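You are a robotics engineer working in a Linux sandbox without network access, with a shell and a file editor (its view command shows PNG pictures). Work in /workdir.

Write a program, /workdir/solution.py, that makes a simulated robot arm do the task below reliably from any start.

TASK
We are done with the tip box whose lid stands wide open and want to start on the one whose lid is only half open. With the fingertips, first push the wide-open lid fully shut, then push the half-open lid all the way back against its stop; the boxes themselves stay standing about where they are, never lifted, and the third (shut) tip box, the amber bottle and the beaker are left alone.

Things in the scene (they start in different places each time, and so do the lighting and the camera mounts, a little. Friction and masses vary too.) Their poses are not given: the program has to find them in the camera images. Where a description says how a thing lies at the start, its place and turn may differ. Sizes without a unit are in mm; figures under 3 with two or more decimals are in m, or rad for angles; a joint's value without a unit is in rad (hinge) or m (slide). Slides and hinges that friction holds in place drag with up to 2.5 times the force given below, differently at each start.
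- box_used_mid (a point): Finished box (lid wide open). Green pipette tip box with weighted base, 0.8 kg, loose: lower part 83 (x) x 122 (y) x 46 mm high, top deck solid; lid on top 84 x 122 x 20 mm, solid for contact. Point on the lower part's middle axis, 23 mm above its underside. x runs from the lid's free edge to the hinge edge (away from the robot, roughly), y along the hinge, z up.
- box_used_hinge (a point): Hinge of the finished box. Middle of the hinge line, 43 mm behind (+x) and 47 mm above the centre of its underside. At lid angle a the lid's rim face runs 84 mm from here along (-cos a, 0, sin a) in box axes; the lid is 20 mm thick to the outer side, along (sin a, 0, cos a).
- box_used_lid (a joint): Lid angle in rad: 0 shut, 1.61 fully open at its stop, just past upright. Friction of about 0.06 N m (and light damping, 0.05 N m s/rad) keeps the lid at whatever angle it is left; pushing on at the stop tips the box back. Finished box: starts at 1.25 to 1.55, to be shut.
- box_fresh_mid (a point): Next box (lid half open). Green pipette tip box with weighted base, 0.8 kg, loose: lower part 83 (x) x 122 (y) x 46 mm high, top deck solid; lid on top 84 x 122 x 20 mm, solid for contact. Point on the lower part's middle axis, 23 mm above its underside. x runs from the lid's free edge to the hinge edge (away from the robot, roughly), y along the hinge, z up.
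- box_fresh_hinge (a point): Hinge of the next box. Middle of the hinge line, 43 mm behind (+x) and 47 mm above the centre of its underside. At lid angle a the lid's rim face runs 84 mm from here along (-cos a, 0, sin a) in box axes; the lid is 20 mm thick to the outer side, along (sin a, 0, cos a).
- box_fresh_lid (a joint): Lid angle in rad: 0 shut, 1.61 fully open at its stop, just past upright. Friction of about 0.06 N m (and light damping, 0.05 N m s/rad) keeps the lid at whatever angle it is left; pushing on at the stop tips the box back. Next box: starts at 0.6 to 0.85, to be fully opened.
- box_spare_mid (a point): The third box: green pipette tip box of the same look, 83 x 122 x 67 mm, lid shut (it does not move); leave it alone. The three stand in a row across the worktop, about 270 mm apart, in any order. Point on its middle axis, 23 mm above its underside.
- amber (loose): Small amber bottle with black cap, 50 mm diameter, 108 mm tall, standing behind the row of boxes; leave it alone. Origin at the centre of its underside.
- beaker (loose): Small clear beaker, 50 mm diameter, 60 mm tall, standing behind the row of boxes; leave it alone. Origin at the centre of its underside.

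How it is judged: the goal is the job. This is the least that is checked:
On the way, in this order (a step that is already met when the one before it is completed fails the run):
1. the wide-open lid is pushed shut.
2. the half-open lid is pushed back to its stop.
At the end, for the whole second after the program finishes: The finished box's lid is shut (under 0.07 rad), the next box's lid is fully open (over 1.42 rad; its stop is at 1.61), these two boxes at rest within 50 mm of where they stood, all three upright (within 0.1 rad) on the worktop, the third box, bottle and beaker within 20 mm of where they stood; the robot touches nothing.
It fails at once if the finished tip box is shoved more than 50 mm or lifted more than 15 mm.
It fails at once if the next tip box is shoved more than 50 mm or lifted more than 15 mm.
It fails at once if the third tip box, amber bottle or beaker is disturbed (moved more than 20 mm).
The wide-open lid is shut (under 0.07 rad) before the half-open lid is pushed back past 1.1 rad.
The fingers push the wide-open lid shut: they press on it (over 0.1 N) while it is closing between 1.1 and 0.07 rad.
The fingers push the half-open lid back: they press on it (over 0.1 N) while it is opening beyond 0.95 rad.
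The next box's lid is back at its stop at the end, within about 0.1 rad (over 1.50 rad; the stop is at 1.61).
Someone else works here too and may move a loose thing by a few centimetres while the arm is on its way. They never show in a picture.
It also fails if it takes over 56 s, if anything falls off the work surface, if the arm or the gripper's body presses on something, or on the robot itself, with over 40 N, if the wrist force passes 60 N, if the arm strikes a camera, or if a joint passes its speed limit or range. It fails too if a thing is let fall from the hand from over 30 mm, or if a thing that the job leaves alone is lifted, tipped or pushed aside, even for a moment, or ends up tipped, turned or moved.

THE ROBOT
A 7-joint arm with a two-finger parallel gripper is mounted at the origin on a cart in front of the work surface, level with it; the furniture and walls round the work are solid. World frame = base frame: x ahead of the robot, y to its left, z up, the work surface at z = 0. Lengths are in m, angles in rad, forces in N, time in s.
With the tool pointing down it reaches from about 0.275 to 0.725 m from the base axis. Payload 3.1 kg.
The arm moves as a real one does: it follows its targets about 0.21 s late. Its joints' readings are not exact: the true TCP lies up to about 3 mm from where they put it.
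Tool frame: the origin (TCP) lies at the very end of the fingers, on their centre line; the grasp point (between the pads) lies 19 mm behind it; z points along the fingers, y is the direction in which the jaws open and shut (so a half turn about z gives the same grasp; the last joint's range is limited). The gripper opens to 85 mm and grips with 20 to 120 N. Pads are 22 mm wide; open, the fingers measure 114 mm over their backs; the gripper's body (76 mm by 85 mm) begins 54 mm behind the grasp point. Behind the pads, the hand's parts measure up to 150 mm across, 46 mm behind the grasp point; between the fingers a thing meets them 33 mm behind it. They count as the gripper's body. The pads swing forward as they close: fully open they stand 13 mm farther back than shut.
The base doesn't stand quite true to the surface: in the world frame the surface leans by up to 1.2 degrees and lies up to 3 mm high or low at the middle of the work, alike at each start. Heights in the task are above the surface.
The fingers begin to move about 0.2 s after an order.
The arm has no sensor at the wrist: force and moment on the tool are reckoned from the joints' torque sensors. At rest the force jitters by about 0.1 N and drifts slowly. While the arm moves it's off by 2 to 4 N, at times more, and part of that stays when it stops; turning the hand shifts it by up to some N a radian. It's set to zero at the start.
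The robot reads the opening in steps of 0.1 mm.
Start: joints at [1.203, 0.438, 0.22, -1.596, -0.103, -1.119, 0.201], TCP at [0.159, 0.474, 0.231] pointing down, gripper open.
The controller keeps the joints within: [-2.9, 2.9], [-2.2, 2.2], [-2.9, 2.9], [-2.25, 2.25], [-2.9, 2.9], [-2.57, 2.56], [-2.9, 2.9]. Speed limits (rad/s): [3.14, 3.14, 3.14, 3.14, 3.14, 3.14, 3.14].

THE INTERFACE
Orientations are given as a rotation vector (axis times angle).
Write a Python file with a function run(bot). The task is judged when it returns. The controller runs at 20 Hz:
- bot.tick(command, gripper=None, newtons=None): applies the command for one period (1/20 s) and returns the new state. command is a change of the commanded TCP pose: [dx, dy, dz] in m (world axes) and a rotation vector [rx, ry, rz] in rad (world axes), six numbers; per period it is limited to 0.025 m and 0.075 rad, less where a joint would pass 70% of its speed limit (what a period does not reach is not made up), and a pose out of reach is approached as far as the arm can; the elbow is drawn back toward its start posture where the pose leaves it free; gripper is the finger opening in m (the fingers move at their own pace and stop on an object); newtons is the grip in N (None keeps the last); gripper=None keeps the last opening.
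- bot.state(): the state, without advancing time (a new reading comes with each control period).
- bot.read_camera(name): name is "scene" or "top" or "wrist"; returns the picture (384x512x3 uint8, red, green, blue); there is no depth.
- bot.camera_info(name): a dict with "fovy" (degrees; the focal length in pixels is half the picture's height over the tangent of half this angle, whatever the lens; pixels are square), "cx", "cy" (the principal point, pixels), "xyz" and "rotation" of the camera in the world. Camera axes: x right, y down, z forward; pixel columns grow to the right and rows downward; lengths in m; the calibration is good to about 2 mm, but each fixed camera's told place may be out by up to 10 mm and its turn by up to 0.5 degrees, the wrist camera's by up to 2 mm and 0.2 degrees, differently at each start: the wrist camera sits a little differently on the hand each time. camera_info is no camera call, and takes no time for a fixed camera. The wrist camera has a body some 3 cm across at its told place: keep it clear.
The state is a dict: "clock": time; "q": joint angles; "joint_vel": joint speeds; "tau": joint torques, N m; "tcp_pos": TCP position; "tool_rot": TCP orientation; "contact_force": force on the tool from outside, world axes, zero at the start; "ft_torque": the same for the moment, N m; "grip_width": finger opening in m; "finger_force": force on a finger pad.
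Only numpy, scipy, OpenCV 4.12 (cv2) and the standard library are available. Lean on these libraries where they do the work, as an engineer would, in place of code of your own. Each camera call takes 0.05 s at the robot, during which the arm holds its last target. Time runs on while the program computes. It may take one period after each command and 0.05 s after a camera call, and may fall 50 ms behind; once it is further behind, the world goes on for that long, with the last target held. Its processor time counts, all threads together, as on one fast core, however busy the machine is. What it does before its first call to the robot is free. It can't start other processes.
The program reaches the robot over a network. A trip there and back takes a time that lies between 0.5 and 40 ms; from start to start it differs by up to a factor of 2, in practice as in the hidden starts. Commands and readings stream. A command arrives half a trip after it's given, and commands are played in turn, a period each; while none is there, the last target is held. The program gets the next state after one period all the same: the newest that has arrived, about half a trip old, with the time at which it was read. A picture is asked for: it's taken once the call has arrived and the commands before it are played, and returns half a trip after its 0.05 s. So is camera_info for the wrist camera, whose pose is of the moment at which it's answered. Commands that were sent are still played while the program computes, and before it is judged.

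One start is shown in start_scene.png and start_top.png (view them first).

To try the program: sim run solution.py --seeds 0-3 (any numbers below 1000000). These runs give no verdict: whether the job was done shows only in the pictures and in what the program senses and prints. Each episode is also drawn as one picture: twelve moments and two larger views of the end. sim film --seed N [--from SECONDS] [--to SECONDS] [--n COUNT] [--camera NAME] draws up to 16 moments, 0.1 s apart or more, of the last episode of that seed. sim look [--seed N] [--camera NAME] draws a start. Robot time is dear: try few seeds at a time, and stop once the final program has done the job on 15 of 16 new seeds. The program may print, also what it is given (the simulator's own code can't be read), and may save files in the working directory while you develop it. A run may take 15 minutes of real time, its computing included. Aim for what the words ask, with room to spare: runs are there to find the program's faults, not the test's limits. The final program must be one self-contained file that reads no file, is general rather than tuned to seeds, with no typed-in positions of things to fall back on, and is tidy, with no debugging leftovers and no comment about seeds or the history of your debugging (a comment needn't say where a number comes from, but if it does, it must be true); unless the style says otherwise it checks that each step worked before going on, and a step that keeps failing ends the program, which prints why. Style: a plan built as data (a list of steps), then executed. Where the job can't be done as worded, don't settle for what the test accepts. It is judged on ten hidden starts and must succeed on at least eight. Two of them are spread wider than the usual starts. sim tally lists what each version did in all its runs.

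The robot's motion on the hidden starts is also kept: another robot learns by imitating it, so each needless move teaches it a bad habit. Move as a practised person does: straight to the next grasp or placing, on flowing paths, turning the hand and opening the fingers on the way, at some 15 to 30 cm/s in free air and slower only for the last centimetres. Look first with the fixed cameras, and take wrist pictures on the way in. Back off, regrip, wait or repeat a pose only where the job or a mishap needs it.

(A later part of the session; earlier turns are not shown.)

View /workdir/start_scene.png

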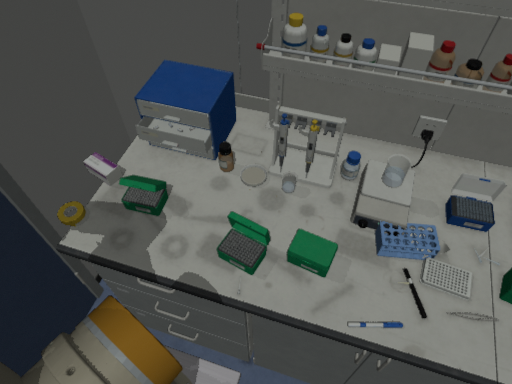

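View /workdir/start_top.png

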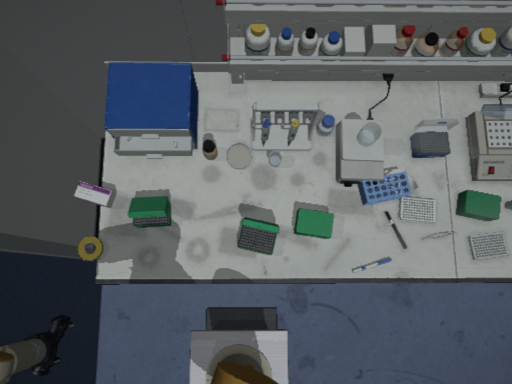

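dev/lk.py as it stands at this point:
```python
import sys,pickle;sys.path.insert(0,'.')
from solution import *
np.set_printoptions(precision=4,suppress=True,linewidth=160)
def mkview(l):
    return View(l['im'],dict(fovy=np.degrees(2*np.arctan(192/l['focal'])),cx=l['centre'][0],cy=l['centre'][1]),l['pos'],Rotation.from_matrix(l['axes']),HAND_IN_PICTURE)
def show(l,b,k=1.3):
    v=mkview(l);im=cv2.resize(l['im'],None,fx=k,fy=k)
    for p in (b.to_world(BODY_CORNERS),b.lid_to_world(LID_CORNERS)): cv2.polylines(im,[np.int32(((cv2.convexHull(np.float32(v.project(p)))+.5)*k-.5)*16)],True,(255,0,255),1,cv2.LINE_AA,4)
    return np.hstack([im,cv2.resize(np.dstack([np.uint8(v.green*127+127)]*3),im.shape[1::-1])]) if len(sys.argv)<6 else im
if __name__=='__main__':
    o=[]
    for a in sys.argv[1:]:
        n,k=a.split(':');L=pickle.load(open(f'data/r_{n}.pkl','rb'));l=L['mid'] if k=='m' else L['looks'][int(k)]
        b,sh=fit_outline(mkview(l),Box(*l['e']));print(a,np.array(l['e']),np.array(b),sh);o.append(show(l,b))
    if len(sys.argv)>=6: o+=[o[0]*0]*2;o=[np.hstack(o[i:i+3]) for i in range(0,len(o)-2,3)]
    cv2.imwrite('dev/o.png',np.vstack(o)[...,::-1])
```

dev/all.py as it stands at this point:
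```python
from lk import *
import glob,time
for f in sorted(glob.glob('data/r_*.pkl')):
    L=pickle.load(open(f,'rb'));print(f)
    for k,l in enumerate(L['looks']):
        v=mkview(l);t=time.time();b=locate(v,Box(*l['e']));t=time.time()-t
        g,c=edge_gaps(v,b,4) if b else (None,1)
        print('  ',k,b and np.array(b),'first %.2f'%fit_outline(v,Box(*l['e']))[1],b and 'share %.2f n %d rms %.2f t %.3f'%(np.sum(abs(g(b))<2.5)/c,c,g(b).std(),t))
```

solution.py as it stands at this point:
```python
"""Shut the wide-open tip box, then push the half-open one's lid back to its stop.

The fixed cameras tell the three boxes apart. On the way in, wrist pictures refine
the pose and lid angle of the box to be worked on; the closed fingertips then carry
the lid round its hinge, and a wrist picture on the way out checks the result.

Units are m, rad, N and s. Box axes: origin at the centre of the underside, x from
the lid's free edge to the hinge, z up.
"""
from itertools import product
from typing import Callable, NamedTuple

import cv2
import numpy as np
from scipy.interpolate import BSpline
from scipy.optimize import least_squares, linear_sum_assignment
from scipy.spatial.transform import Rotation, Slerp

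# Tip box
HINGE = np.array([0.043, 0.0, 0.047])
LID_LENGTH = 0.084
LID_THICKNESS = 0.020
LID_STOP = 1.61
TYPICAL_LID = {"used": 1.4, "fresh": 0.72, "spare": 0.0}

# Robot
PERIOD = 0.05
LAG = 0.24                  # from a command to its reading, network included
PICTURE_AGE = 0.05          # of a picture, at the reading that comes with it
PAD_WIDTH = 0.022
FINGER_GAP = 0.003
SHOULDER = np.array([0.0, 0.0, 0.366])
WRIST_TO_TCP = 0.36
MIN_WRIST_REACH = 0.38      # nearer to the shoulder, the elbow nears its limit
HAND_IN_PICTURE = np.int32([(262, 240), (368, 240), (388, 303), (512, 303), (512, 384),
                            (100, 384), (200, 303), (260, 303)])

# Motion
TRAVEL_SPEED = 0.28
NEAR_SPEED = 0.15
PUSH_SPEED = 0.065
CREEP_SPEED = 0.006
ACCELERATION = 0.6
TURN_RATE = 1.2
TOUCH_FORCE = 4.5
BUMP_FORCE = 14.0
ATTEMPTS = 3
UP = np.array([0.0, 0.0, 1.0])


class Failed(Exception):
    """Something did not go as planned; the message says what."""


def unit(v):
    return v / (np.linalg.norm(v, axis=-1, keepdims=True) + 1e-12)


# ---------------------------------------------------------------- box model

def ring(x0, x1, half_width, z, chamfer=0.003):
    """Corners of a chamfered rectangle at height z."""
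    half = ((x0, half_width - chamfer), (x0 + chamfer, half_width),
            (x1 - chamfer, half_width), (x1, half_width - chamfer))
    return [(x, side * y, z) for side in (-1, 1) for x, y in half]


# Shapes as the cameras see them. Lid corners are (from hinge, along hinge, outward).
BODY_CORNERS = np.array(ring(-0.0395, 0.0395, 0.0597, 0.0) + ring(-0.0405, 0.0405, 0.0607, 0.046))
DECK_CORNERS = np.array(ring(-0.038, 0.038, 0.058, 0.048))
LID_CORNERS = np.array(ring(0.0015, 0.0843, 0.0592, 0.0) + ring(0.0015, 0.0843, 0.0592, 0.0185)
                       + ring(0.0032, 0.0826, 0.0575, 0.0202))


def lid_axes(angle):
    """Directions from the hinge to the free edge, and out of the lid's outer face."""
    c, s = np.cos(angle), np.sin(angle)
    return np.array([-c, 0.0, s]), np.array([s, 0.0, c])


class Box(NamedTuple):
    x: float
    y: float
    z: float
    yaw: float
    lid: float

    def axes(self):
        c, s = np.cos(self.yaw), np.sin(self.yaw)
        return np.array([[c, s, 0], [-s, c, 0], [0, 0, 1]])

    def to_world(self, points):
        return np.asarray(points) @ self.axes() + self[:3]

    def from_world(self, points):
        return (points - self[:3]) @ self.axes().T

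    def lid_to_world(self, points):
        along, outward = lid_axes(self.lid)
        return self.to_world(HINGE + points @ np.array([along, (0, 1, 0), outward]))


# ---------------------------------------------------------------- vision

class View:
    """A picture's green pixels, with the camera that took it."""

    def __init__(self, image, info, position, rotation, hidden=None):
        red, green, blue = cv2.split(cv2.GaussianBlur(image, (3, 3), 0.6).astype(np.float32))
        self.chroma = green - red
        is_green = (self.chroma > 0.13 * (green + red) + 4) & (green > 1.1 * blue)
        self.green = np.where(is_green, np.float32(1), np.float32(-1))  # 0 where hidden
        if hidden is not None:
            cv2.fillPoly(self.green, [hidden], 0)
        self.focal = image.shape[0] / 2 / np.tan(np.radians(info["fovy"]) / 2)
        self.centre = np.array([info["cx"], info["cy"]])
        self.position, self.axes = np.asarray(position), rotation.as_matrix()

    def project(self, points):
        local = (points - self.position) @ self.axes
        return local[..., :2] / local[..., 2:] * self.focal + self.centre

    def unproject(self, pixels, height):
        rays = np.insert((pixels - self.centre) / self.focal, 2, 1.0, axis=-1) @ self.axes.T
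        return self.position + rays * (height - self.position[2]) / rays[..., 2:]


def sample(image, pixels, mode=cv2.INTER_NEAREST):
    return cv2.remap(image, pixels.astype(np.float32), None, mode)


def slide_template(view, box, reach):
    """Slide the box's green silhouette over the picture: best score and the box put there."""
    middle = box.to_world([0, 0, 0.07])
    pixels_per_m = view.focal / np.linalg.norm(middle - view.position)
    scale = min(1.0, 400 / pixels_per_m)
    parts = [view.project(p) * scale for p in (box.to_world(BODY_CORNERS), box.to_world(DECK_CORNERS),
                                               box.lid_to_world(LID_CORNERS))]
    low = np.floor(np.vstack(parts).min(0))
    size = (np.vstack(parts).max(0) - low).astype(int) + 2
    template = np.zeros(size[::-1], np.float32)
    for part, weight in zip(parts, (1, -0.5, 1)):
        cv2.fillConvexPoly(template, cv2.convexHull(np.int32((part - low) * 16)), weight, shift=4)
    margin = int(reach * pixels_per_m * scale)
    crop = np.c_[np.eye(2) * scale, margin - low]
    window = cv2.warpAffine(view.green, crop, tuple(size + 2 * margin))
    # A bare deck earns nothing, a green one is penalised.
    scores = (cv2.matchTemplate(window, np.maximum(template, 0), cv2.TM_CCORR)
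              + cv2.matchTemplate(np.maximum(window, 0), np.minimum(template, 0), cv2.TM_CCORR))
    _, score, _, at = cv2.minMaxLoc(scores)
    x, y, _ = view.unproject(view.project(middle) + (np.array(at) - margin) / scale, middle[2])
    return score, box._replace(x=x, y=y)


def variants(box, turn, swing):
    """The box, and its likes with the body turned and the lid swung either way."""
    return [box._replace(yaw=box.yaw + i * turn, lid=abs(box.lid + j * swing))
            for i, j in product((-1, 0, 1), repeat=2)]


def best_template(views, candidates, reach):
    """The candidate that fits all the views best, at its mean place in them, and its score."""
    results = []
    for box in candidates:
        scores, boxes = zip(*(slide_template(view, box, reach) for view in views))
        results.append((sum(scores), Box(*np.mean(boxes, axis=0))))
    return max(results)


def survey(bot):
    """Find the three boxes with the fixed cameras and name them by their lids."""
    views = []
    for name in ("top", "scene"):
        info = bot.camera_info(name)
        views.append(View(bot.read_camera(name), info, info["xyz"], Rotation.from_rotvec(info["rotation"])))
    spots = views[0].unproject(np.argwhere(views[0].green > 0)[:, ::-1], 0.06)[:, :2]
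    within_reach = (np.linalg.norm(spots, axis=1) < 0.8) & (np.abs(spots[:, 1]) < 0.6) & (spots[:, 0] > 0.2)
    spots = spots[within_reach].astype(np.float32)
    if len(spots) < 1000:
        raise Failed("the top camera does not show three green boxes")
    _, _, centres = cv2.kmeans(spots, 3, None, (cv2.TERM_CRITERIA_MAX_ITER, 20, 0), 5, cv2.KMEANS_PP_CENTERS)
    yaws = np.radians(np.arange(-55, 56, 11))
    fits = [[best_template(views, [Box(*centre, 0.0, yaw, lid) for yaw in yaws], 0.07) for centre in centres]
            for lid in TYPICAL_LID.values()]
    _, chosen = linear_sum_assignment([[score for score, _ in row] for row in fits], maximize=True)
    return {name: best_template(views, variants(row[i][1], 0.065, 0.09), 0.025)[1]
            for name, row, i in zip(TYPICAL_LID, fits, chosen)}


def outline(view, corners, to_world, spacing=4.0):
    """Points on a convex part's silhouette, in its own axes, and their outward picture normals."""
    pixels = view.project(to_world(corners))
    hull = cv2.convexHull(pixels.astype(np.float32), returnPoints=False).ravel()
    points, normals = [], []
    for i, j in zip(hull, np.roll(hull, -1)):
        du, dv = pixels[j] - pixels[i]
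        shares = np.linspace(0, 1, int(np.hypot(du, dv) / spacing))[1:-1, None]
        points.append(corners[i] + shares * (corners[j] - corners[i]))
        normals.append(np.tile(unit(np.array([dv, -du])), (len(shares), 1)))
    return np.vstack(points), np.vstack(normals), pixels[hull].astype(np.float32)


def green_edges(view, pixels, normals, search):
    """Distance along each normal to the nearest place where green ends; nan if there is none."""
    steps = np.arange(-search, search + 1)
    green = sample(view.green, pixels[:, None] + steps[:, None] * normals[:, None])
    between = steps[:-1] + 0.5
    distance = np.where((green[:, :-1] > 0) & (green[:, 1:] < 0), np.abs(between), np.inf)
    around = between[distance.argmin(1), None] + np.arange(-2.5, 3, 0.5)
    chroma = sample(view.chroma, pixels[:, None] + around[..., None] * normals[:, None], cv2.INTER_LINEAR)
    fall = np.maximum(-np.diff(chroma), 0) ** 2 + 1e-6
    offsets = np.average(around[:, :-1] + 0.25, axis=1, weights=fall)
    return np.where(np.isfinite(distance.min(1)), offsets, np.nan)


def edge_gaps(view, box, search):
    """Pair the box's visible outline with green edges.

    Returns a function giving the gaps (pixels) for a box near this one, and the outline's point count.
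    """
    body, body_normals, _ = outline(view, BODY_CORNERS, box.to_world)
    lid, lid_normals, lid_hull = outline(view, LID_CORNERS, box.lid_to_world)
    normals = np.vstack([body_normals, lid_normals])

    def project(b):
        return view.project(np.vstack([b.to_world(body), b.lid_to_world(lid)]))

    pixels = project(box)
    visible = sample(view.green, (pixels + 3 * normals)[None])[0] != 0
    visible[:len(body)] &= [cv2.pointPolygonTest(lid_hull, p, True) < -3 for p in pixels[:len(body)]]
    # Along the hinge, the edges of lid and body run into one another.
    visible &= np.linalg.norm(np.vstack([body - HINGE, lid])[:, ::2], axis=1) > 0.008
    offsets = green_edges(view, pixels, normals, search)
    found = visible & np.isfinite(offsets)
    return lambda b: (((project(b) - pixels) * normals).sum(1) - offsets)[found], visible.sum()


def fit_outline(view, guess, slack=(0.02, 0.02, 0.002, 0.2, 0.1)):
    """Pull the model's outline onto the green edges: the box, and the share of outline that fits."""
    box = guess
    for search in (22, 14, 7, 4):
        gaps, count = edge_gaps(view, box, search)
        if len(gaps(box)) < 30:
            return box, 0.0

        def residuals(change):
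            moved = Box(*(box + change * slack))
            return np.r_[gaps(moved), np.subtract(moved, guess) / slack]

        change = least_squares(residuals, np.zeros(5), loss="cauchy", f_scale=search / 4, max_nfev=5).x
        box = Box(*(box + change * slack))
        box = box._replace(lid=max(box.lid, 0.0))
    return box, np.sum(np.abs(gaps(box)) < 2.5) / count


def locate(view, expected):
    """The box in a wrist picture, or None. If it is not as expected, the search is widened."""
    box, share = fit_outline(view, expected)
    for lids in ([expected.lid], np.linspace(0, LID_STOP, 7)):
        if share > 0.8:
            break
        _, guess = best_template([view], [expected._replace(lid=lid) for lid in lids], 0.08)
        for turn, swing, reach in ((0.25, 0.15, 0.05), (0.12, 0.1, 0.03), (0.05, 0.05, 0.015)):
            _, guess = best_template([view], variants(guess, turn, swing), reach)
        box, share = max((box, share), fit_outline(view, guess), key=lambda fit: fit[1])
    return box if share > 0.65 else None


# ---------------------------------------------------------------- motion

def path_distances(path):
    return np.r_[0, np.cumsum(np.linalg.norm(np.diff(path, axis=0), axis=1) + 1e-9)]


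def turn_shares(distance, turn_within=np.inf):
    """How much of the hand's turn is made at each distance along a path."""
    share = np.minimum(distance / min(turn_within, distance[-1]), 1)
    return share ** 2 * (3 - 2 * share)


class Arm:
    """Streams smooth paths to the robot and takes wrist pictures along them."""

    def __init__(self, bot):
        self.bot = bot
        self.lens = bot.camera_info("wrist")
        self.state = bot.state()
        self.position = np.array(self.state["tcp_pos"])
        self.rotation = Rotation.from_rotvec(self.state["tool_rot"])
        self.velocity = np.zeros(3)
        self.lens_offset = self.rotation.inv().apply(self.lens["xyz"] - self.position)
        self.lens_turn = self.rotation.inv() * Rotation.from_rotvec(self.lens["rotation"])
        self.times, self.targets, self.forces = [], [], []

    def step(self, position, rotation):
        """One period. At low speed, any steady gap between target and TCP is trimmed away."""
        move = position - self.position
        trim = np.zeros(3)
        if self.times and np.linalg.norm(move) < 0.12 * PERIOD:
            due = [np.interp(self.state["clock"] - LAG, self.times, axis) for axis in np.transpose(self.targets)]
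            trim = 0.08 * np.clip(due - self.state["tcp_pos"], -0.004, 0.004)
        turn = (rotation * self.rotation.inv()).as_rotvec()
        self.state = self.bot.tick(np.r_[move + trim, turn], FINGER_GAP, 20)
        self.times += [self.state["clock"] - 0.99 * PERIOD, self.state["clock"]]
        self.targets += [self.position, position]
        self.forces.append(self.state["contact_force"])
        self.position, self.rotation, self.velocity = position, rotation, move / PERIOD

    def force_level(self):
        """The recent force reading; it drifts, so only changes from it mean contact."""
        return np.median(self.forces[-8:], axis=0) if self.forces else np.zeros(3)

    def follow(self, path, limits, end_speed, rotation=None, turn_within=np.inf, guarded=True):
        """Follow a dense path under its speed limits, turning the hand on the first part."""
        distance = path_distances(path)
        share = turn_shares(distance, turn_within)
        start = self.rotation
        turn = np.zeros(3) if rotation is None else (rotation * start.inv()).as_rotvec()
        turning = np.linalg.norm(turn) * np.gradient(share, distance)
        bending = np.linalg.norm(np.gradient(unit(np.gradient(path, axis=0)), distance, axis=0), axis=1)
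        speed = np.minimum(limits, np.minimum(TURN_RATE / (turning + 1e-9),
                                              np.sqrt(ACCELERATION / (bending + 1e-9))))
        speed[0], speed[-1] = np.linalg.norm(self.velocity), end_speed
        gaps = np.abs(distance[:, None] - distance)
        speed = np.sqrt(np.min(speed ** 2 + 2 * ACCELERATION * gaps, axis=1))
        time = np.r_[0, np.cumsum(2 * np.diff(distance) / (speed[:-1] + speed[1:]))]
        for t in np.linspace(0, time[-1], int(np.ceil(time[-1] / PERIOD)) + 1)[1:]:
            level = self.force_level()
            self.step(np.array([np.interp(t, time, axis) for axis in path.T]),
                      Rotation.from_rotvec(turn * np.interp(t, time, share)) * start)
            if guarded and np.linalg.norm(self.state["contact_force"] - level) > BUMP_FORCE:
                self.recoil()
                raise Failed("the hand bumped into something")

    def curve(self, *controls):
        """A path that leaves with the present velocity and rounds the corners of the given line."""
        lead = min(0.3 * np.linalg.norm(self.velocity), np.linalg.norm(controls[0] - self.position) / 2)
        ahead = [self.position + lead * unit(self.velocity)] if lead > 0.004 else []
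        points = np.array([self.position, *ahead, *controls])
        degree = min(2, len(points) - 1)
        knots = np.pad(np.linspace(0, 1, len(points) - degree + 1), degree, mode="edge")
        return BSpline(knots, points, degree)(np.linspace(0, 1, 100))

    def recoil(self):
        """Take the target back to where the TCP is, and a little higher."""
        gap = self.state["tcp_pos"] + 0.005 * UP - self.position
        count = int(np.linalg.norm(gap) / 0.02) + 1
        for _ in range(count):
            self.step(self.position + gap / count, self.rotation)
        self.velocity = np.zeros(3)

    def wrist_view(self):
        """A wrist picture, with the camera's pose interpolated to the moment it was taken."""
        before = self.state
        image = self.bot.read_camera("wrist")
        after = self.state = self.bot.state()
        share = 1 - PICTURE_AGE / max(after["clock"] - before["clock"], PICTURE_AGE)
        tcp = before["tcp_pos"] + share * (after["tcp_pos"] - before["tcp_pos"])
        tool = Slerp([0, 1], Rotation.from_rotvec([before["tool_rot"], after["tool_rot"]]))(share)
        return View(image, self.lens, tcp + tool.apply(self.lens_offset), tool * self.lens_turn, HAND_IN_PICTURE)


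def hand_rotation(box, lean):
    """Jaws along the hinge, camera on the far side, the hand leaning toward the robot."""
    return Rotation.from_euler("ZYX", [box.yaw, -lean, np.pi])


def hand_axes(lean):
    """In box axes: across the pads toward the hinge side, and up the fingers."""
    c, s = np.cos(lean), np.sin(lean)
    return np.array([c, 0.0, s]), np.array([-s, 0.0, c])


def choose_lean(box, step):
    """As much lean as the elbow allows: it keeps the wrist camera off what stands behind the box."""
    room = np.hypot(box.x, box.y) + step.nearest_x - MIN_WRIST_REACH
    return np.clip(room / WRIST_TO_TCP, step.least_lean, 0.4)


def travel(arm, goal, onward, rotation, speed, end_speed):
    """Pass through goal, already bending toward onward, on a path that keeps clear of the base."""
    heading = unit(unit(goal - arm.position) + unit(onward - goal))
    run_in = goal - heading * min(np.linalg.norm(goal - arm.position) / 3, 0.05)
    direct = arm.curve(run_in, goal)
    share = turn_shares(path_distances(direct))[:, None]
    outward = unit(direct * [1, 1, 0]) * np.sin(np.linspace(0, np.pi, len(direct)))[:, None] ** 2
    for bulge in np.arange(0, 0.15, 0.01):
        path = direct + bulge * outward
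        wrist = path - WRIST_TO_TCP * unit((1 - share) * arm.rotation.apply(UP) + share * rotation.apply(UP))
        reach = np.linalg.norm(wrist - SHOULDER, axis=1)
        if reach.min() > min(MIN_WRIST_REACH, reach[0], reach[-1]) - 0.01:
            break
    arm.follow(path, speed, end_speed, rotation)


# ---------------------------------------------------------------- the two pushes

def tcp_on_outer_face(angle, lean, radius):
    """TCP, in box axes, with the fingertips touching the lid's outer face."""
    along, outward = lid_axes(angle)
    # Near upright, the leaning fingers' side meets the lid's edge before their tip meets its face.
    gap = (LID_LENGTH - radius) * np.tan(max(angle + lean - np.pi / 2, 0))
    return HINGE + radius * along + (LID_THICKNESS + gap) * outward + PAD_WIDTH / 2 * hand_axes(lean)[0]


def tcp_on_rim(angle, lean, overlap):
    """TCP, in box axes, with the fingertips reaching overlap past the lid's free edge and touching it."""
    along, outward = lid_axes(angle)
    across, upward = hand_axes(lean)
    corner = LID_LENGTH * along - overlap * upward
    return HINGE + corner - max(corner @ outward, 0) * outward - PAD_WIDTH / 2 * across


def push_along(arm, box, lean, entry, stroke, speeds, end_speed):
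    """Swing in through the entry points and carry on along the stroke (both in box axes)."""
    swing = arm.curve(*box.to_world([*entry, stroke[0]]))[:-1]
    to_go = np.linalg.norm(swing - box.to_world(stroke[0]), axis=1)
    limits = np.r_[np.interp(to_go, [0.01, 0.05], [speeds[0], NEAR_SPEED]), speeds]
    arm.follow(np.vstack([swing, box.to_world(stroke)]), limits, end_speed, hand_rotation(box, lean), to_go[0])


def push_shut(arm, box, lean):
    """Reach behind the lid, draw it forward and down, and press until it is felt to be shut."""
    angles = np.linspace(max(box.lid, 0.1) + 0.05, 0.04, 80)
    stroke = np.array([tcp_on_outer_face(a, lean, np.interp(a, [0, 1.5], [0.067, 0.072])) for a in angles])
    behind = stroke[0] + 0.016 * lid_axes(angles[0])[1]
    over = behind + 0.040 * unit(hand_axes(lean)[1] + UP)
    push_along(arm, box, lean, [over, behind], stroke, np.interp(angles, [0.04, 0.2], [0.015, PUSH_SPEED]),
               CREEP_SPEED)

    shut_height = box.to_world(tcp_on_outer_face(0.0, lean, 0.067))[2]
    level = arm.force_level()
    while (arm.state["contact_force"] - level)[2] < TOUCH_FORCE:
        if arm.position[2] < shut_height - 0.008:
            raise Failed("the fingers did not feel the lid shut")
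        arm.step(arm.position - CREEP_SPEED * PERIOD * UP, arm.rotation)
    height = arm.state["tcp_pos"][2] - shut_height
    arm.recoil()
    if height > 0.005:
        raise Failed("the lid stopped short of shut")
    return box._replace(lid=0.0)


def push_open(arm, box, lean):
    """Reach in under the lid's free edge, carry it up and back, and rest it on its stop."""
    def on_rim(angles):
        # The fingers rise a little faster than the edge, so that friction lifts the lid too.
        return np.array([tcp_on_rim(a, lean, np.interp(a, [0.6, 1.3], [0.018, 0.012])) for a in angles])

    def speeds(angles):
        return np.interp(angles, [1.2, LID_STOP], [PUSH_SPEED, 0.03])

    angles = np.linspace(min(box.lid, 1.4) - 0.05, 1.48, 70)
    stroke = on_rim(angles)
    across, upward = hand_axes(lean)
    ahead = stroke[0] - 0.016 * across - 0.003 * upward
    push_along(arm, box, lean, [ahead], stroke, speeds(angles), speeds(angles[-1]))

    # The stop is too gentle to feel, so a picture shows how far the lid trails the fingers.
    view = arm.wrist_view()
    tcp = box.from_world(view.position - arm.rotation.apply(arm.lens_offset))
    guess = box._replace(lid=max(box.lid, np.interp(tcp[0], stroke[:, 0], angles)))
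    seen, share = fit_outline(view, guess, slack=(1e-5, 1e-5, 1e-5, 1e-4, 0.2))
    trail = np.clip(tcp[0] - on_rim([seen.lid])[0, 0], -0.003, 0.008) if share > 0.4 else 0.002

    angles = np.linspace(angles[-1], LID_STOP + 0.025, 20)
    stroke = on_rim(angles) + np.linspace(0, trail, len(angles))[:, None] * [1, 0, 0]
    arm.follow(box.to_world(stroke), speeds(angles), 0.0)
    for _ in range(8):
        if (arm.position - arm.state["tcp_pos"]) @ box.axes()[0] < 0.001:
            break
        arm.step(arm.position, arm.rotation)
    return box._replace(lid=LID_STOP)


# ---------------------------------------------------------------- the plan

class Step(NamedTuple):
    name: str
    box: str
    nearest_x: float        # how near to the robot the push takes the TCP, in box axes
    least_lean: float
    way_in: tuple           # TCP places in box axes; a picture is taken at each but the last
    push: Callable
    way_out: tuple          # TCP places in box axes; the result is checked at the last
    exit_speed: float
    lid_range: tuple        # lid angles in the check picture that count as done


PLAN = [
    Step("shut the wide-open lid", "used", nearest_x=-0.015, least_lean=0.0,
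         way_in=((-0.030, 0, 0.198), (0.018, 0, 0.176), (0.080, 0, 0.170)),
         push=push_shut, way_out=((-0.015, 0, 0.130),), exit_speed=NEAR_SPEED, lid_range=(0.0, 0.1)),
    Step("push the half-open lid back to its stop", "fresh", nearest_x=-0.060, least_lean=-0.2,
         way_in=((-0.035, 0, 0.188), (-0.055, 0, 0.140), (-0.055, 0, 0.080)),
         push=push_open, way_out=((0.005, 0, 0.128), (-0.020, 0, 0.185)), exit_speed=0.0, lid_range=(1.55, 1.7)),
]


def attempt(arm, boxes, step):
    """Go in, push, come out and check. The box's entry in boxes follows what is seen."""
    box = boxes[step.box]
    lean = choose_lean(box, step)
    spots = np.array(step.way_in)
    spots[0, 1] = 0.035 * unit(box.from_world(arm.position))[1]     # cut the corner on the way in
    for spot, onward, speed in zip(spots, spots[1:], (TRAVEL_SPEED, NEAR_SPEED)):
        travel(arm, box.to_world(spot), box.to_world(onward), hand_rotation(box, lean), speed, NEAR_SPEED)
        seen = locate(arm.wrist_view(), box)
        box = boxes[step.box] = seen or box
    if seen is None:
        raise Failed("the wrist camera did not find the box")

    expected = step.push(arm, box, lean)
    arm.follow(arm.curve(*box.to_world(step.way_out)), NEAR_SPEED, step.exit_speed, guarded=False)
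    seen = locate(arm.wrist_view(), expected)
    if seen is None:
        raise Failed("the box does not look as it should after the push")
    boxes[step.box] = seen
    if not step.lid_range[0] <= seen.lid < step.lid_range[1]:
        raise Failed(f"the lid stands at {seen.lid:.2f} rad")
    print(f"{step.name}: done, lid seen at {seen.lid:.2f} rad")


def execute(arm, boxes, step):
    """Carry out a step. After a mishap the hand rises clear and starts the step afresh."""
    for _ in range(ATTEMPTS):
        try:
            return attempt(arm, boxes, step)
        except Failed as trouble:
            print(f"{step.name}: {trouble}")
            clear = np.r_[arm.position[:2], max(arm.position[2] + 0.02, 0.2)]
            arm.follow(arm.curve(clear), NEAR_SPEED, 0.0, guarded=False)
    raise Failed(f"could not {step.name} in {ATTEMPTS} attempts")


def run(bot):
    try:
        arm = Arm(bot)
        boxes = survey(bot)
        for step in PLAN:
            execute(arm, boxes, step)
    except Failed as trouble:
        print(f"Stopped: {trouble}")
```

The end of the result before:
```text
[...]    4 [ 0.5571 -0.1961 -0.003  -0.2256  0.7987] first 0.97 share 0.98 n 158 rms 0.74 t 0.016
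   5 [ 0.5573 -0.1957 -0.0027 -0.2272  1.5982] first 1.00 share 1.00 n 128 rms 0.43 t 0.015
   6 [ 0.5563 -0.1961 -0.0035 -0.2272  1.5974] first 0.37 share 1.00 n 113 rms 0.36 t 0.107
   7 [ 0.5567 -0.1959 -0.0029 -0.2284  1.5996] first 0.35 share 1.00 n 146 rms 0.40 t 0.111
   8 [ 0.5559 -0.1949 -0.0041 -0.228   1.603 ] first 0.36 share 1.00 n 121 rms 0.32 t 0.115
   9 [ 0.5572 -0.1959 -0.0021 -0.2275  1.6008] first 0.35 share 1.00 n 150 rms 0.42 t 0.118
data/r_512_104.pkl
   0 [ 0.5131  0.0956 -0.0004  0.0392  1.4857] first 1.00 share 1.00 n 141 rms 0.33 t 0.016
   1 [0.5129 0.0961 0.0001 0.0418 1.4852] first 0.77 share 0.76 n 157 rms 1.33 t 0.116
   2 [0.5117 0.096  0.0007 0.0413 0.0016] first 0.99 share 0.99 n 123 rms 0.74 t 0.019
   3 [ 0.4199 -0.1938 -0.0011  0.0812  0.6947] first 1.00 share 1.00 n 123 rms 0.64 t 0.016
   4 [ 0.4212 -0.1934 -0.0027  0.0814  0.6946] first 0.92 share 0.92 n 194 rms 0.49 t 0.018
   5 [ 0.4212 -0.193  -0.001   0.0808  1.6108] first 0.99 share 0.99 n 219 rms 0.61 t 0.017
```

```bash
cd /workdir; sed -i 's/lid=max(box.lid, 0.0))/lid=max(box.lid, -0.05))/; s/lid_range=(0.0, 0.1)/lid_range=(-0.1, 0.1)/; s/step.lid_range\[0\] <= seen.lid/step.lid_range[0] < seen.lid/' solution.py; OMP_NUM_THREADS=1 python3 dev/all.py | grep -A7 -E '469|512'; python3 dev/lk.py 469_-34:2 512_104:1 497_283:0  497_285:3
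```

View /workdir/dev/o.png

```text
data/r_469_-34.pkl
   0 [ 0.4776 -0.041  -0.0039  0.0107  1.3273] first 0.99 share 0.98 n 170 rms 0.81 t 0.017
   1 [ 0.4775 -0.0404 -0.0029  0.0098  1.3251] first 0.99 share 0.99 n 152 rms 0.40 t 0.015
   2 [ 0.4788 -0.0405 -0.0028  0.011  -0.002 ] first 0.99 share 0.72 n 156 rms 1.67 t 0.018
   3 [ 0.476  -0.0407 -0.0064  0.0133  0.0643] first 0.33 share 0.77 n 97 rms 1.47 t 0.061
   4 [ 0.4786 -0.0408 -0.0044  0.0078  0.0031] first 0.24 share 0.98 n 102 rms 1.30 t 0.064
   5 [ 0.4784 -0.0404 -0.005   0.0099 -0.0073] first 0.18 share 0.94 n 94 rms 1.24 t 0.113
   6 [ 0.4798 -0.0407 -0.0047  0.009   0.0031] first 0.22 share 0.99 n 103 rms 1.18 t 0.063
--
data/r_512_104.pkl
   0 [ 0.5131  0.0956 -0.0004  0.0392  1.4857] first 1.00 share 1.00 n 141 rms 0.33 t 0.015
   1 [0.5129 0.0961 0.0001 0.0418 1.4852] first 0.77 share 0.76 n 157 rms 1.33 t 0.111
   2 [0.5117 0.096  0.0007 0.0413 0.0016] first 0.99 share 0.99 n 123 rms 0.74 t 0.018
   3 [ 0.4199 -0.1938 -0.0011  0.0812  0.6947] first 1.00 share 1.00 n 123 rms 0.64 t 0.018
   4 [ 0.4212 -0.1934 -0.0027  0.0814  0.6946] first 0.92 share 0.92 n 194 rms 0.49 t 0.018
   5 [ 0.4212 -0.193  -0.001   0.0808  1.6108] first 0.99 share 0.99 n 219 rms 0.61 t 0.017
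469_-34:2 [ 0.4775 -0.0405 -0.003   0.0095  0.    ] [ 0.4788 -0.0405 -0.0028  0.011  -0.002 ] 0.98989898989899
512_104:1 [0.5136 0.0958 0.0009 0.0394 1.4736] [0.5129 0.0961 0.0001 0.0418 1.4852] 0.7658227848101266
497_283:0 [0.4972 0.2834 0.     0.576  1.4   ] [ 0.4976  0.2719 -0.0004  0.6014  1.3496] 0.806060606060606
497_285:3 [ 0.5896 -0.1304  0.     -0.7029  0.63  ] [ 0.5868 -0.1393 -0.0069 -0.666   0.6314] 0.8787878787878788
```

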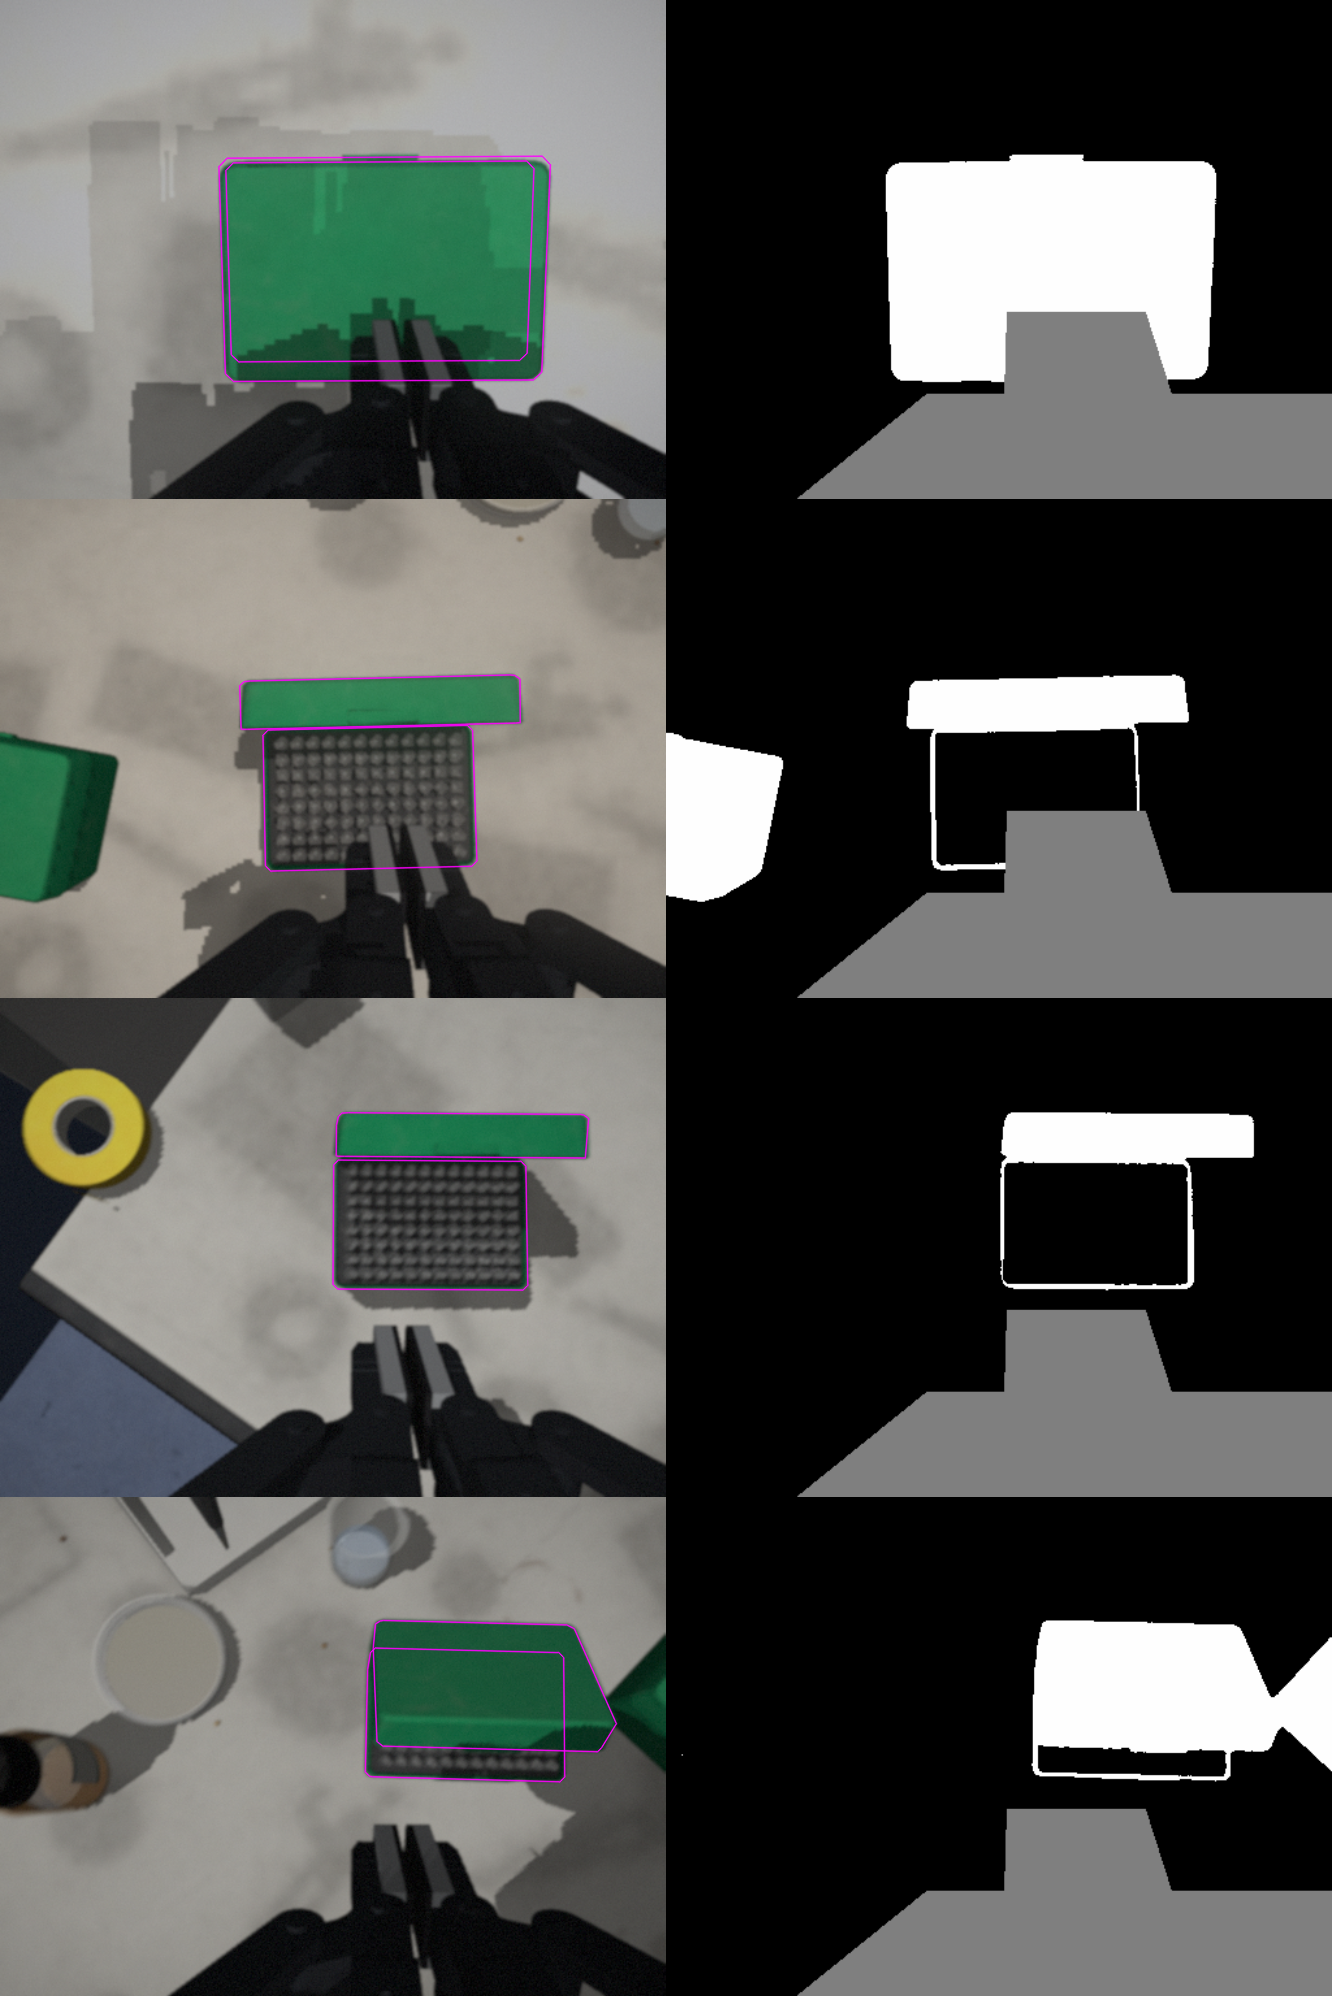

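```bash
cd /workdir; python3 - <<'E'
s=open('solution.py').read()
a="""    # Along the hinge, the edges of lid and body run into one another.
    visible &= np.linalg.norm(np.vstack([body - HINGE, lid])[:, ::2], axis=1) > 0.008
"""
assert a in s
s=s.replace(a,"""    if box.lid > 0.3:   # along the hinge, the edges of lid and body run into one another
        hinge = view.project(box.to_world(HINGE + [[0, -0.065, 0], [0, 0.065, 0]])).astype(np.float32)
        visible &= [cv2.pointPolygonTest(hinge, p, True) < -9 for p in pixels]
""")
open('solution.py','w').write(s)
E
cat > dev/cal.py <<'E'
from lk import *
import solution as S,glob
D=[];grp={}
for f in sorted(glob.glob('data/r_*.pkl')):
    L=pickle.load(open(f,'rb'))
    for k,l in enumerate(L['looks']):
        v=mkview(l);b=locate(v,Box(*l['e']))
        if b is None or k==0 or l['e'][2]==0: continue
        key=(f,round(l['e'][1],1));D.append([v,b,grp.setdefault(key,len(grp))])
x0=np.array([.0405,.0607,.046, .0015,.0843,.0592,0, .0015,.0843,.0592,.0185, .0032,.0826,.0575,.0202])
def setshape(x):
    S.BODY_CORNERS=np.array(ring(-x[0]+.001,x[0]-.001,x[1]-.001,0)+ring(-x[0],x[0],x[1],x[2]));S.LID_CORNERS=np.array(ring(*x[3:7])+ring(*x[7:11])+ring(*x[11:15]))
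def pairs(v,b):
    P=[]
    lh=cv2.convexHull(np.float32(v.project(b.lid_to_world(S.LID_CORNERS))));hg=v.project(b.to_world(HINGE+[[0,-.065,0],[0,.065,0]])).astype(np.float32)
    uv=v.project(np.vstack([b.to_world(S.BODY_CORNERS),b.lid_to_world(S.LID_CORNERS)]))
    for lo,hi in((0,16),(16,40)):
        h=cv2.convexHull(np.float32(uv[lo:hi]),returnPoints=False).ravel()+lo
        for i,j in zip(h,np.roll(h,-1)):
            d=uv[j]-uv[i];n=unit(np.array([d[1],-d[0]]))
            for t in np.linspace(0,1,int(np.hypot(*d)/5))[1:-1]:
                p=uv[i]+t*d
                if lo==0 and cv2.pointPolygonTest(lh,p,True)>-3: continue
                if b.lid>.3 and cv2.pointPolygonTest(hg,p,True)>-9: continue
                P.append((i,j,t,*p,*n))
    P=np.array(P);o=green_edges(v,P[:,3:5],P[:,5:],6);k=np.isfinite(o)&(sample(v.green,(P[:,3:5]+3*P[:,5:])[None])[0]!=0);P[:,3:5]+=o[:,None]*P[:,5:];return P[k]
x=x0;n=len(D);G=len(grp)
from scipy.sparse import lil_matrix
for it in range(3):
    setshape(x);A=[pairs(d[0],d[1]) for d in D]
    def f(y):
        setshape(y[:15]*1e-3);B=y[15:15+5*n].reshape(n,5)*[1e-3,1e-3,1e-3,1e-2,1e-2];C=y[15+5*n:].reshape(G,3)*1e-3;r=[]
        for d,a,b in zip(D,A,B):
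            b=Box(*b);uv=d[0].project(np.vstack([b.to_world(S.BODY_CORNERS),b.lid_to_world(S.LID_CORNERS)]));p=uv[a[:,0].astype(int)]*(1-a[:,2:3])+uv[a[:,1].astype(int)]*a[:,2:3]
            r+=[((p-a[:,3:5])*a[:,5:]).sum(1),(b[:3]-C[d[2]])/.0004,[b.lid/.003*(d[1].lid<.2)]]
        return np.concatenate(r+[(y[:15]*1e-3-x0)/.0005,[(y[5]-60.5)*0]])
    C=np.array([np.mean([d[1][:3] for d in D if d[2]==g],0) for g in range(G)])
    r=least_squares(f,np.r_[x*1e3,(np.array([d[1] for d in D])/[1e-3,1e-3,1e-3,1e-2,1e-2]).ravel(),C.ravel()*1e3],loss='soft_l1',max_nfev=8);x=r.x[:15]*1e-3
    for d,b in zip(D,r.x[15:15+5*n].reshape(n,5)*[1e-3,1e-3,1e-3,1e-2,1e-2]): d[1]=Box(*b)
    print((x*1e3).round(1),r.fun.std())
for d in D: print(d[2],np.array(d[1]))
E
python3 dev/cal.py
```

```text
[40.6 61.1 43.9  1.5 84.6 59.8  0.9  2.  82.8 58.7 19.7  3.6 82.6 57.4 20.5] 0.6468161284962844
[39.9 60.4 43.3  1.9 83.7 58.8  0.6  2.5 82.  57.9 18.9  3.8 81.7 57.1 19.9] 0.6604639743759932
[40.2 60.7 42.9  1.7 83.8 59.1  0.7  2.4 81.7 58.1 19.   4.3 81.9 56.6 20.1] 0.663959149992615
0 [0.444  0.0868 0.0038 0.4795 1.2686]
0 [0.4443 0.087  0.0041 0.4817 0.0007]
1 [ 0.556   0.289   0.0039 -0.4447  0.8115]
1 [ 0.5563  0.2884  0.0037 -0.4556  1.587 ]
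2 [ 0.4499 -0.3071 -0.0001 -0.3814  1.5424]
2 [ 0.4493 -0.3071 -0.0003 -0.3827  1.5355]
2 [ 0.4498 -0.3067 -0.0002 -0.3819  1.5419]
2 [ 0.4495 -0.3069  0.0003 -0.3827  0.0016]
3 [ 0.576   0.1709  0.0022 -0.4439  0.8238]
3 [ 0.5767  0.1716  0.0025 -0.4463  1.6049]
4 [ 0.4775 -0.0403  0.0006  0.0105  1.3171]
4 [ 0.4781 -0.0402  0.0002  0.0103 -0.0001]
4 [ 0.4782 -0.0401  0.0002  0.0092  0.0001]
4 [ 0.4779 -0.0404  0.0003  0.0085  0.0002]
4 [ 0.4776 -0.04    0.0001  0.0105 -0.0006]
4 [ 0.4791 -0.0403  0.0002  0.0093  0.    ]
5 [0.4967 0.2714 0.0035 0.5993 1.3418]
5 [0.4965 0.2715 0.0038 0.5999 0.0007]
6 [ 0.588  -0.1371 -0.     -0.6666  0.6127]
6 [ 0.5877 -0.1372  0.0004 -0.668   1.5927]
7 [0.4968 0.2713 0.0034 0.6001 1.3412]
7 [0.4964 0.2714 0.0035 0.5999 0.0006]
8 [ 0.5878 -0.1372  0.     -0.6666  0.6127]
8 [ 0.5877 -0.1372  0.0004 -0.6682  1.6044]
9 [0.5067 0.0322 0.003  0.3783 1.4294]
9 [0.5068 0.033  0.0038 0.3763 0.0007]
10 [ 0.5568 -0.1958  0.0008 -0.2257  0.7861]
10 [ 0.5569 -0.1956  0.0006 -0.2282  1.5958]
10 [ 0.5561 -0.196   0.0004 -0.2276  1.5899]
10 [ 0.5564 -0.1958  0.0005 -0.2285  1.5892]
10 [ 0.5558 -0.1949  0.     -0.2276  1.5899]
10 [ 0.5568 -0.1959  0.001  -0.2279  1.5943]
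11 [0.5124 0.0961 0.0034 0.0391 1.4872]
11 [0.5121 0.0963 0.0042 0.0415 0.0007]
12 [ 0.421  -0.193   0.0009  0.0814  0.6989]
12 [ 0.4207 -0.1931  0.0017  0.0787  1.618 ]
```

```bash
cd /workdir; python3 - <<'E'
s=open('solution.py').read()
a=s.index("LID_CORNERS = np");b=s.index("def lid_axes")
s=s[:a]+'''LID_CORNERS = np.array(ring(0.0015, 0.0845, 0.0598, 0.0) + ring(0.0026, 0.0830, 0.0588, 0.0187)
                       + ring(0.0042, 0.0820, 0.0572, 0.0202))


'''+s[b:]
open('solution.py','w').write(s)
E
OMP_NUM_THREADS=1 python3 dev/all.py; cat > dev/pert.py <<'E'
from lk import *
import glob,time
rng=np.random.default_rng(1);R={}
for f in sorted(glob.glob('data/r_*.pkl')):
    L=pickle.load(open(f,'rb'))
    if len(L['looks'])!=6: continue
    for k,l in enumerate(L['looks']):
        v=mkview(l);b=locate(v,Box(*l['e']))
        for _ in range(12):
            a=rng.uniform(0,7);r=rng.uniform(.015,.05)
            g=Box(*(np.array(b)+[r*np.cos(a),r*np.sin(a),0,rng.uniform(-.25,.25),rng.uniform(-.1,.1)]));c=locate(v,g)
            o='none' if c is None else 'ok' if (np.abs(np.array(c)-b)<[.003,.003,.005,.03,.06]).all() else 'bad'
            if o=='bad': print(f,k,np.array(c)-b)
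            R.setdefault(k,{}).setdefault(o,0);R[k][o]+=1
print(R)
E
OMP_NUM_THREADS=1 python3 dev/pert.py
```

```text
data/r_439_90.pkl
   0 [ 0.4436  0.0876 -0.0001  0.4817  1.2744] first 0.99 share 0.99 n 171 rms 0.33 t 0.017
   1 [ 0.444   0.0866 -0.      0.4783  1.2746] first 0.99 share 0.99 n 150 rms 0.44 t 0.015
   2 [0.444  0.0866 0.0018 0.4808 0.0067] first 0.92 share 0.92 n 143 rms 0.30 t 0.018
   3 [ 0.5565  0.2891  0.0008 -0.4459  0.8235] first 0.98 share 0.98 n 126 rms 0.67 t 0.016
   4 [ 0.5564  0.2887  0.0011 -0.4444  0.8239] first 0.99 share 0.99 n 159 rms 0.67 t 0.017
   5 [ 0.5566  0.2882  0.0002 -0.4558  1.5942] first 0.98 share 0.98 n 125 rms 0.39 t 0.016
data/r_449_-303.pkl
   0 [ 0.45   -0.3076 -0.0046 -0.3833  1.5509] first 1.00 share 1.00 n 113 rms 0.52 t 0.018
   1 [ 0.4502 -0.3073 -0.0034 -0.3828  1.5449] first 0.96 share 0.97 n 118 rms 0.50 t 0.017
   2 [ 0.4494 -0.3072 -0.0041 -0.3842  1.5437] first 0.99 share 0.99 n 102 rms 0.46 t 0.017
   3 [ 0.45   -0.3068 -0.0035 -0.3829  1.5472] first 0.99 share 1.00 n 116 rms 0.47 t 0.016
   4 [ 0.45   -0.3073 -0.0022 -0.3832  0.0123] first 1.00 share 1.00 n 128 rms 0.23 t 0.017
   5 [ 0.5772  0.171   0.0001 -0.445   0.8377] first 0.99 share 0.99 n 150 rms 0.67 t 0.017
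   6 [ 0.5764  0.1707 -0.0007 -0.4442  0.8361] first 0.99 share 0.99 n 174 rms 0.60 t 0.016
   7 [ 0.577   0.1714 -0.0006 -0.448   1.6102] first 0.98 share 0.98 n 126 rms 0.48 t 0.016
data/r_469_-34.pkl
   0 [ 0.4776 -0.041  -0.0039  0.0104  1.3276] first 0.98 share 0.98 n 167 rms 0.76 t 0.017
   1 [ 0.4776 -0.0404 -0.0026  0.0092  1.3246] first 0.99 share 0.99 n 151 rms 0.35 t 0.016
   2 [ 0.4779 -0.0404 -0.0019  0.0099  0.0009] first 0.91 share 0.91 n 151 rms 0.22 t 0.017
   3 [ 0.4758 -0.0404 -0.0088  0.0111  0.1508] first 0.35 share 0.90 n 93 rms 1.42 t 0.063
   4 [ 0.4776 -0.0406 -0.0033  0.0078  0.014 ] first 0.20 share 0.91 n 99 rms 1.25 t 0.065
   5 [ 0.4756 -0.0402 -0.0088  0.0128  0.1205] first 0.00 share 0.90 n 92 rms 1.30 t 0.056
   6 [ 0.4789 -0.0406 -0.0034  0.0088  0.0109] first 0.29 share 0.91 n 99 rms 1.14 t 0.067
data/r_497_283.pkl
   0 [ 0.4976  0.2719 -0.0003  0.6008  1.3492] first 1.00 share 1.00 n 129 rms 0.21 t 0.016
   1 [ 0.4971  0.2715 -0.      0.5988  1.3496] first 0.97 share 0.97 n 146 rms 0.27 t 0.015
   2 [0.4971 0.2716 0.0014 0.6001 0.0057] first 1.00 share 1.00 n 125 rms 0.25 t 0.015
   3 [ 0.5874 -0.1373 -0.0041 -0.6656  0.6343] first 0.97 share 0.98 n 138 rms 0.65 t 0.017
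   4 [ 0.5882 -0.1376 -0.0032 -0.6667  0.6279] first 0.92 share 0.92 n 169 rms 0.74 t 0.016
   5 [ 0.5879 -0.1375 -0.0029 -0.6681  1.5991] first 0.98 share 0.98 n 127 rms 0.30 t 0.015
data/r_497_285.pkl
   0 [ 0.498   0.2672 -0.0066  0.5974  1.3724] first 1.00 share 1.00 n 110 rms 0.39 t 0.016
   1 [ 0.4971  0.2714 -0.0001  0.5993  1.3487] first 0.97 share 0.97 n 149 rms 0.24 t 0.017
   2 [0.497  0.2716 0.0012 0.5998 0.007 ] first 1.00 share 1.00 n 128 rms 0.19 t 0.016
   3 [ 0.5872 -0.1387 -0.005  -0.6654  0.6325] first 0.86 share 0.88 n 161 rms 0.99 t 0.019
   4 [ 0.5881 -0.1377 -0.0032 -0.6663  0.6256] first 0.91 share 0.90 n 146 rms 0.81 t 0.018
   5 [ 0.5879 -0.1375 -0.003  -0.6683  1.611 ] first 0.98 share 0.98 n 129 rms 0.30 t 0.016
data/r_505_32.pkl
   0 [ 0.5077  0.0307 -0.0052  0.3809  1.4492] first 0.99 share 0.99 n 129 rms 0.62 t 0.017
   1 [ 0.5069  0.0321 -0.0008  0.3771  1.4371] first 0.98 share 0.98 n 153 rms 0.24 t 0.016
   2 [0.5072 0.0329 0.0018 0.3766 0.0021] first 0.90 share 0.90 n 135 rms 0.87 t 0.018
   3 [ 0.5566 -0.1988 -0.0038 -0.2282  0.796 ] first 0.93 share 0.93 n 153 rms 0.79 t 0.018
   4 [ 0.5574 -0.1961 -0.0022 -0.2248  0.7971] first 0.98 share 0.97 n 151 rms 0.73 t 0.017
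   5 [ 0.5572 -0.1957 -0.0028 -0.2285  1.602 ] first 1.00 share 1.00 n 124 rms 0.33 t 0.016
   6 [ 0.5562 -0.1961 -0.0037 -0.2285  1.6019] first 0.61 share 1.00 n 109 rms 0.31 t 0.116
   7 [ 0.5567 -0.196  -0.0032 -0.2294  1.6059] first 0.32 share 1.00 n 141 rms 0.30 t 0.116
   8 [ 0.5559 -0.1949 -0.0043 -0.2293  1.6086] first 0.37 share 1.00 n 117 rms 0.27 t 0.113
   9 [ 0.5572 -0.196  -0.0023 -0.2285  1.6064] first 0.43 share 1.00 n 145 rms 0.32 t 0.115
data/r_512_104.pkl
   0 [ 0.5131  0.0955 -0.0004  0.0382  1.4881] first 1.00 share 1.00 n 136 rms 0.31 t 0.016
   1 [ 0.5127  0.0961 -0.0003  0.04    1.4896] first 1.00 share 1.00 n 112 rms 0.37 t 0.015
   2 [0.5125 0.0961 0.0018 0.0415 0.0055] first 1.00 share 1.00 n 122 rms 0.68 t 0.017
   3 [ 0.421  -0.1942 -0.001   0.0831  0.6734] first 1.00 share 1.00 n 117 rms 0.67 t 0.017
   4 [ 0.4217 -0.1932 -0.0015  0.0814  0.6952] first 0.91 share 0.91 n 187 rms 0.25 t 0.017
   5 [ 0.421  -0.1931 -0.0015  0.0794  1.6144] first 1.00 share 1.00 n 167 rms 0.29 t 0.016
data/r_497_283.pkl 1 [-0.0177 -0.0121 -0.0001 -0.0037  0.3401]
data/r_497_283.pkl 1 [-0.0177 -0.0121 -0.0001 -0.0038  0.3402]
data/r_497_283.pkl 1 [-0.0178 -0.0121 -0.0001 -0.0039  0.3408]
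data/r_497_285.pkl 1 [-0.0173 -0.0118 -0.0002 -0.0054  0.332 ]
data/r_497_285.pkl 1 [-0.0166 -0.0113 -0.0003 -0.0053  0.3209]
data/r_497_285.pkl 1 [-0.0175 -0.0119 -0.0002 -0.0055  0.3343]
data/r_512_104.pkl 1 [ 0.0061  0.0003  0.0003  0.0019 -0.0937]
data/r_512_104.pkl 4 [ 0.0015  0.0002  0.007   0.0002 -0.145 ]
data/r_512_104.pkl 4 [ 0.0013  0.0001  0.0074 -0.0011 -0.1353]
data/r_512_104.pkl 4 [ 0.0013  0.0001  0.0074 -0.0011 -0.1345]
data/r_512_104.pkl 4 [ 0.0013  0.0001  0.0074 -0.0011 -0.1345]
data/r_512_104.pkl 4 [ 0.0013  0.0001  0.0074 -0.0011 -0.1351]
data/r_512_104.pkl 4 [ 0.0013  0.0001  0.0074 -0.0011 -0.1345]
data/r_512_104.pkl 4 [ 0.0013  0.0001  0.0074 -0.0011 -0.1351]
data/r_512_104.pkl 4 [ 0.0013  0.0001  0.0074 -0.0011 -0.1348]
data/r_512_104.pkl 4 [ 0.0013  0.0001  0.0074 -0.0011 -0.1346]
data/r_512_104.pkl 4 [ 0.0013  0.0001  0.0074 -0.0011 -0.1349]
{0: {'ok': 48}, 1: {'ok': 41, 'bad': 7}, 2: {'ok': 48}, 3: {'ok': 48}, 4: {'ok': 38, 'bad': 10}, 5: {'ok': 48}}
```

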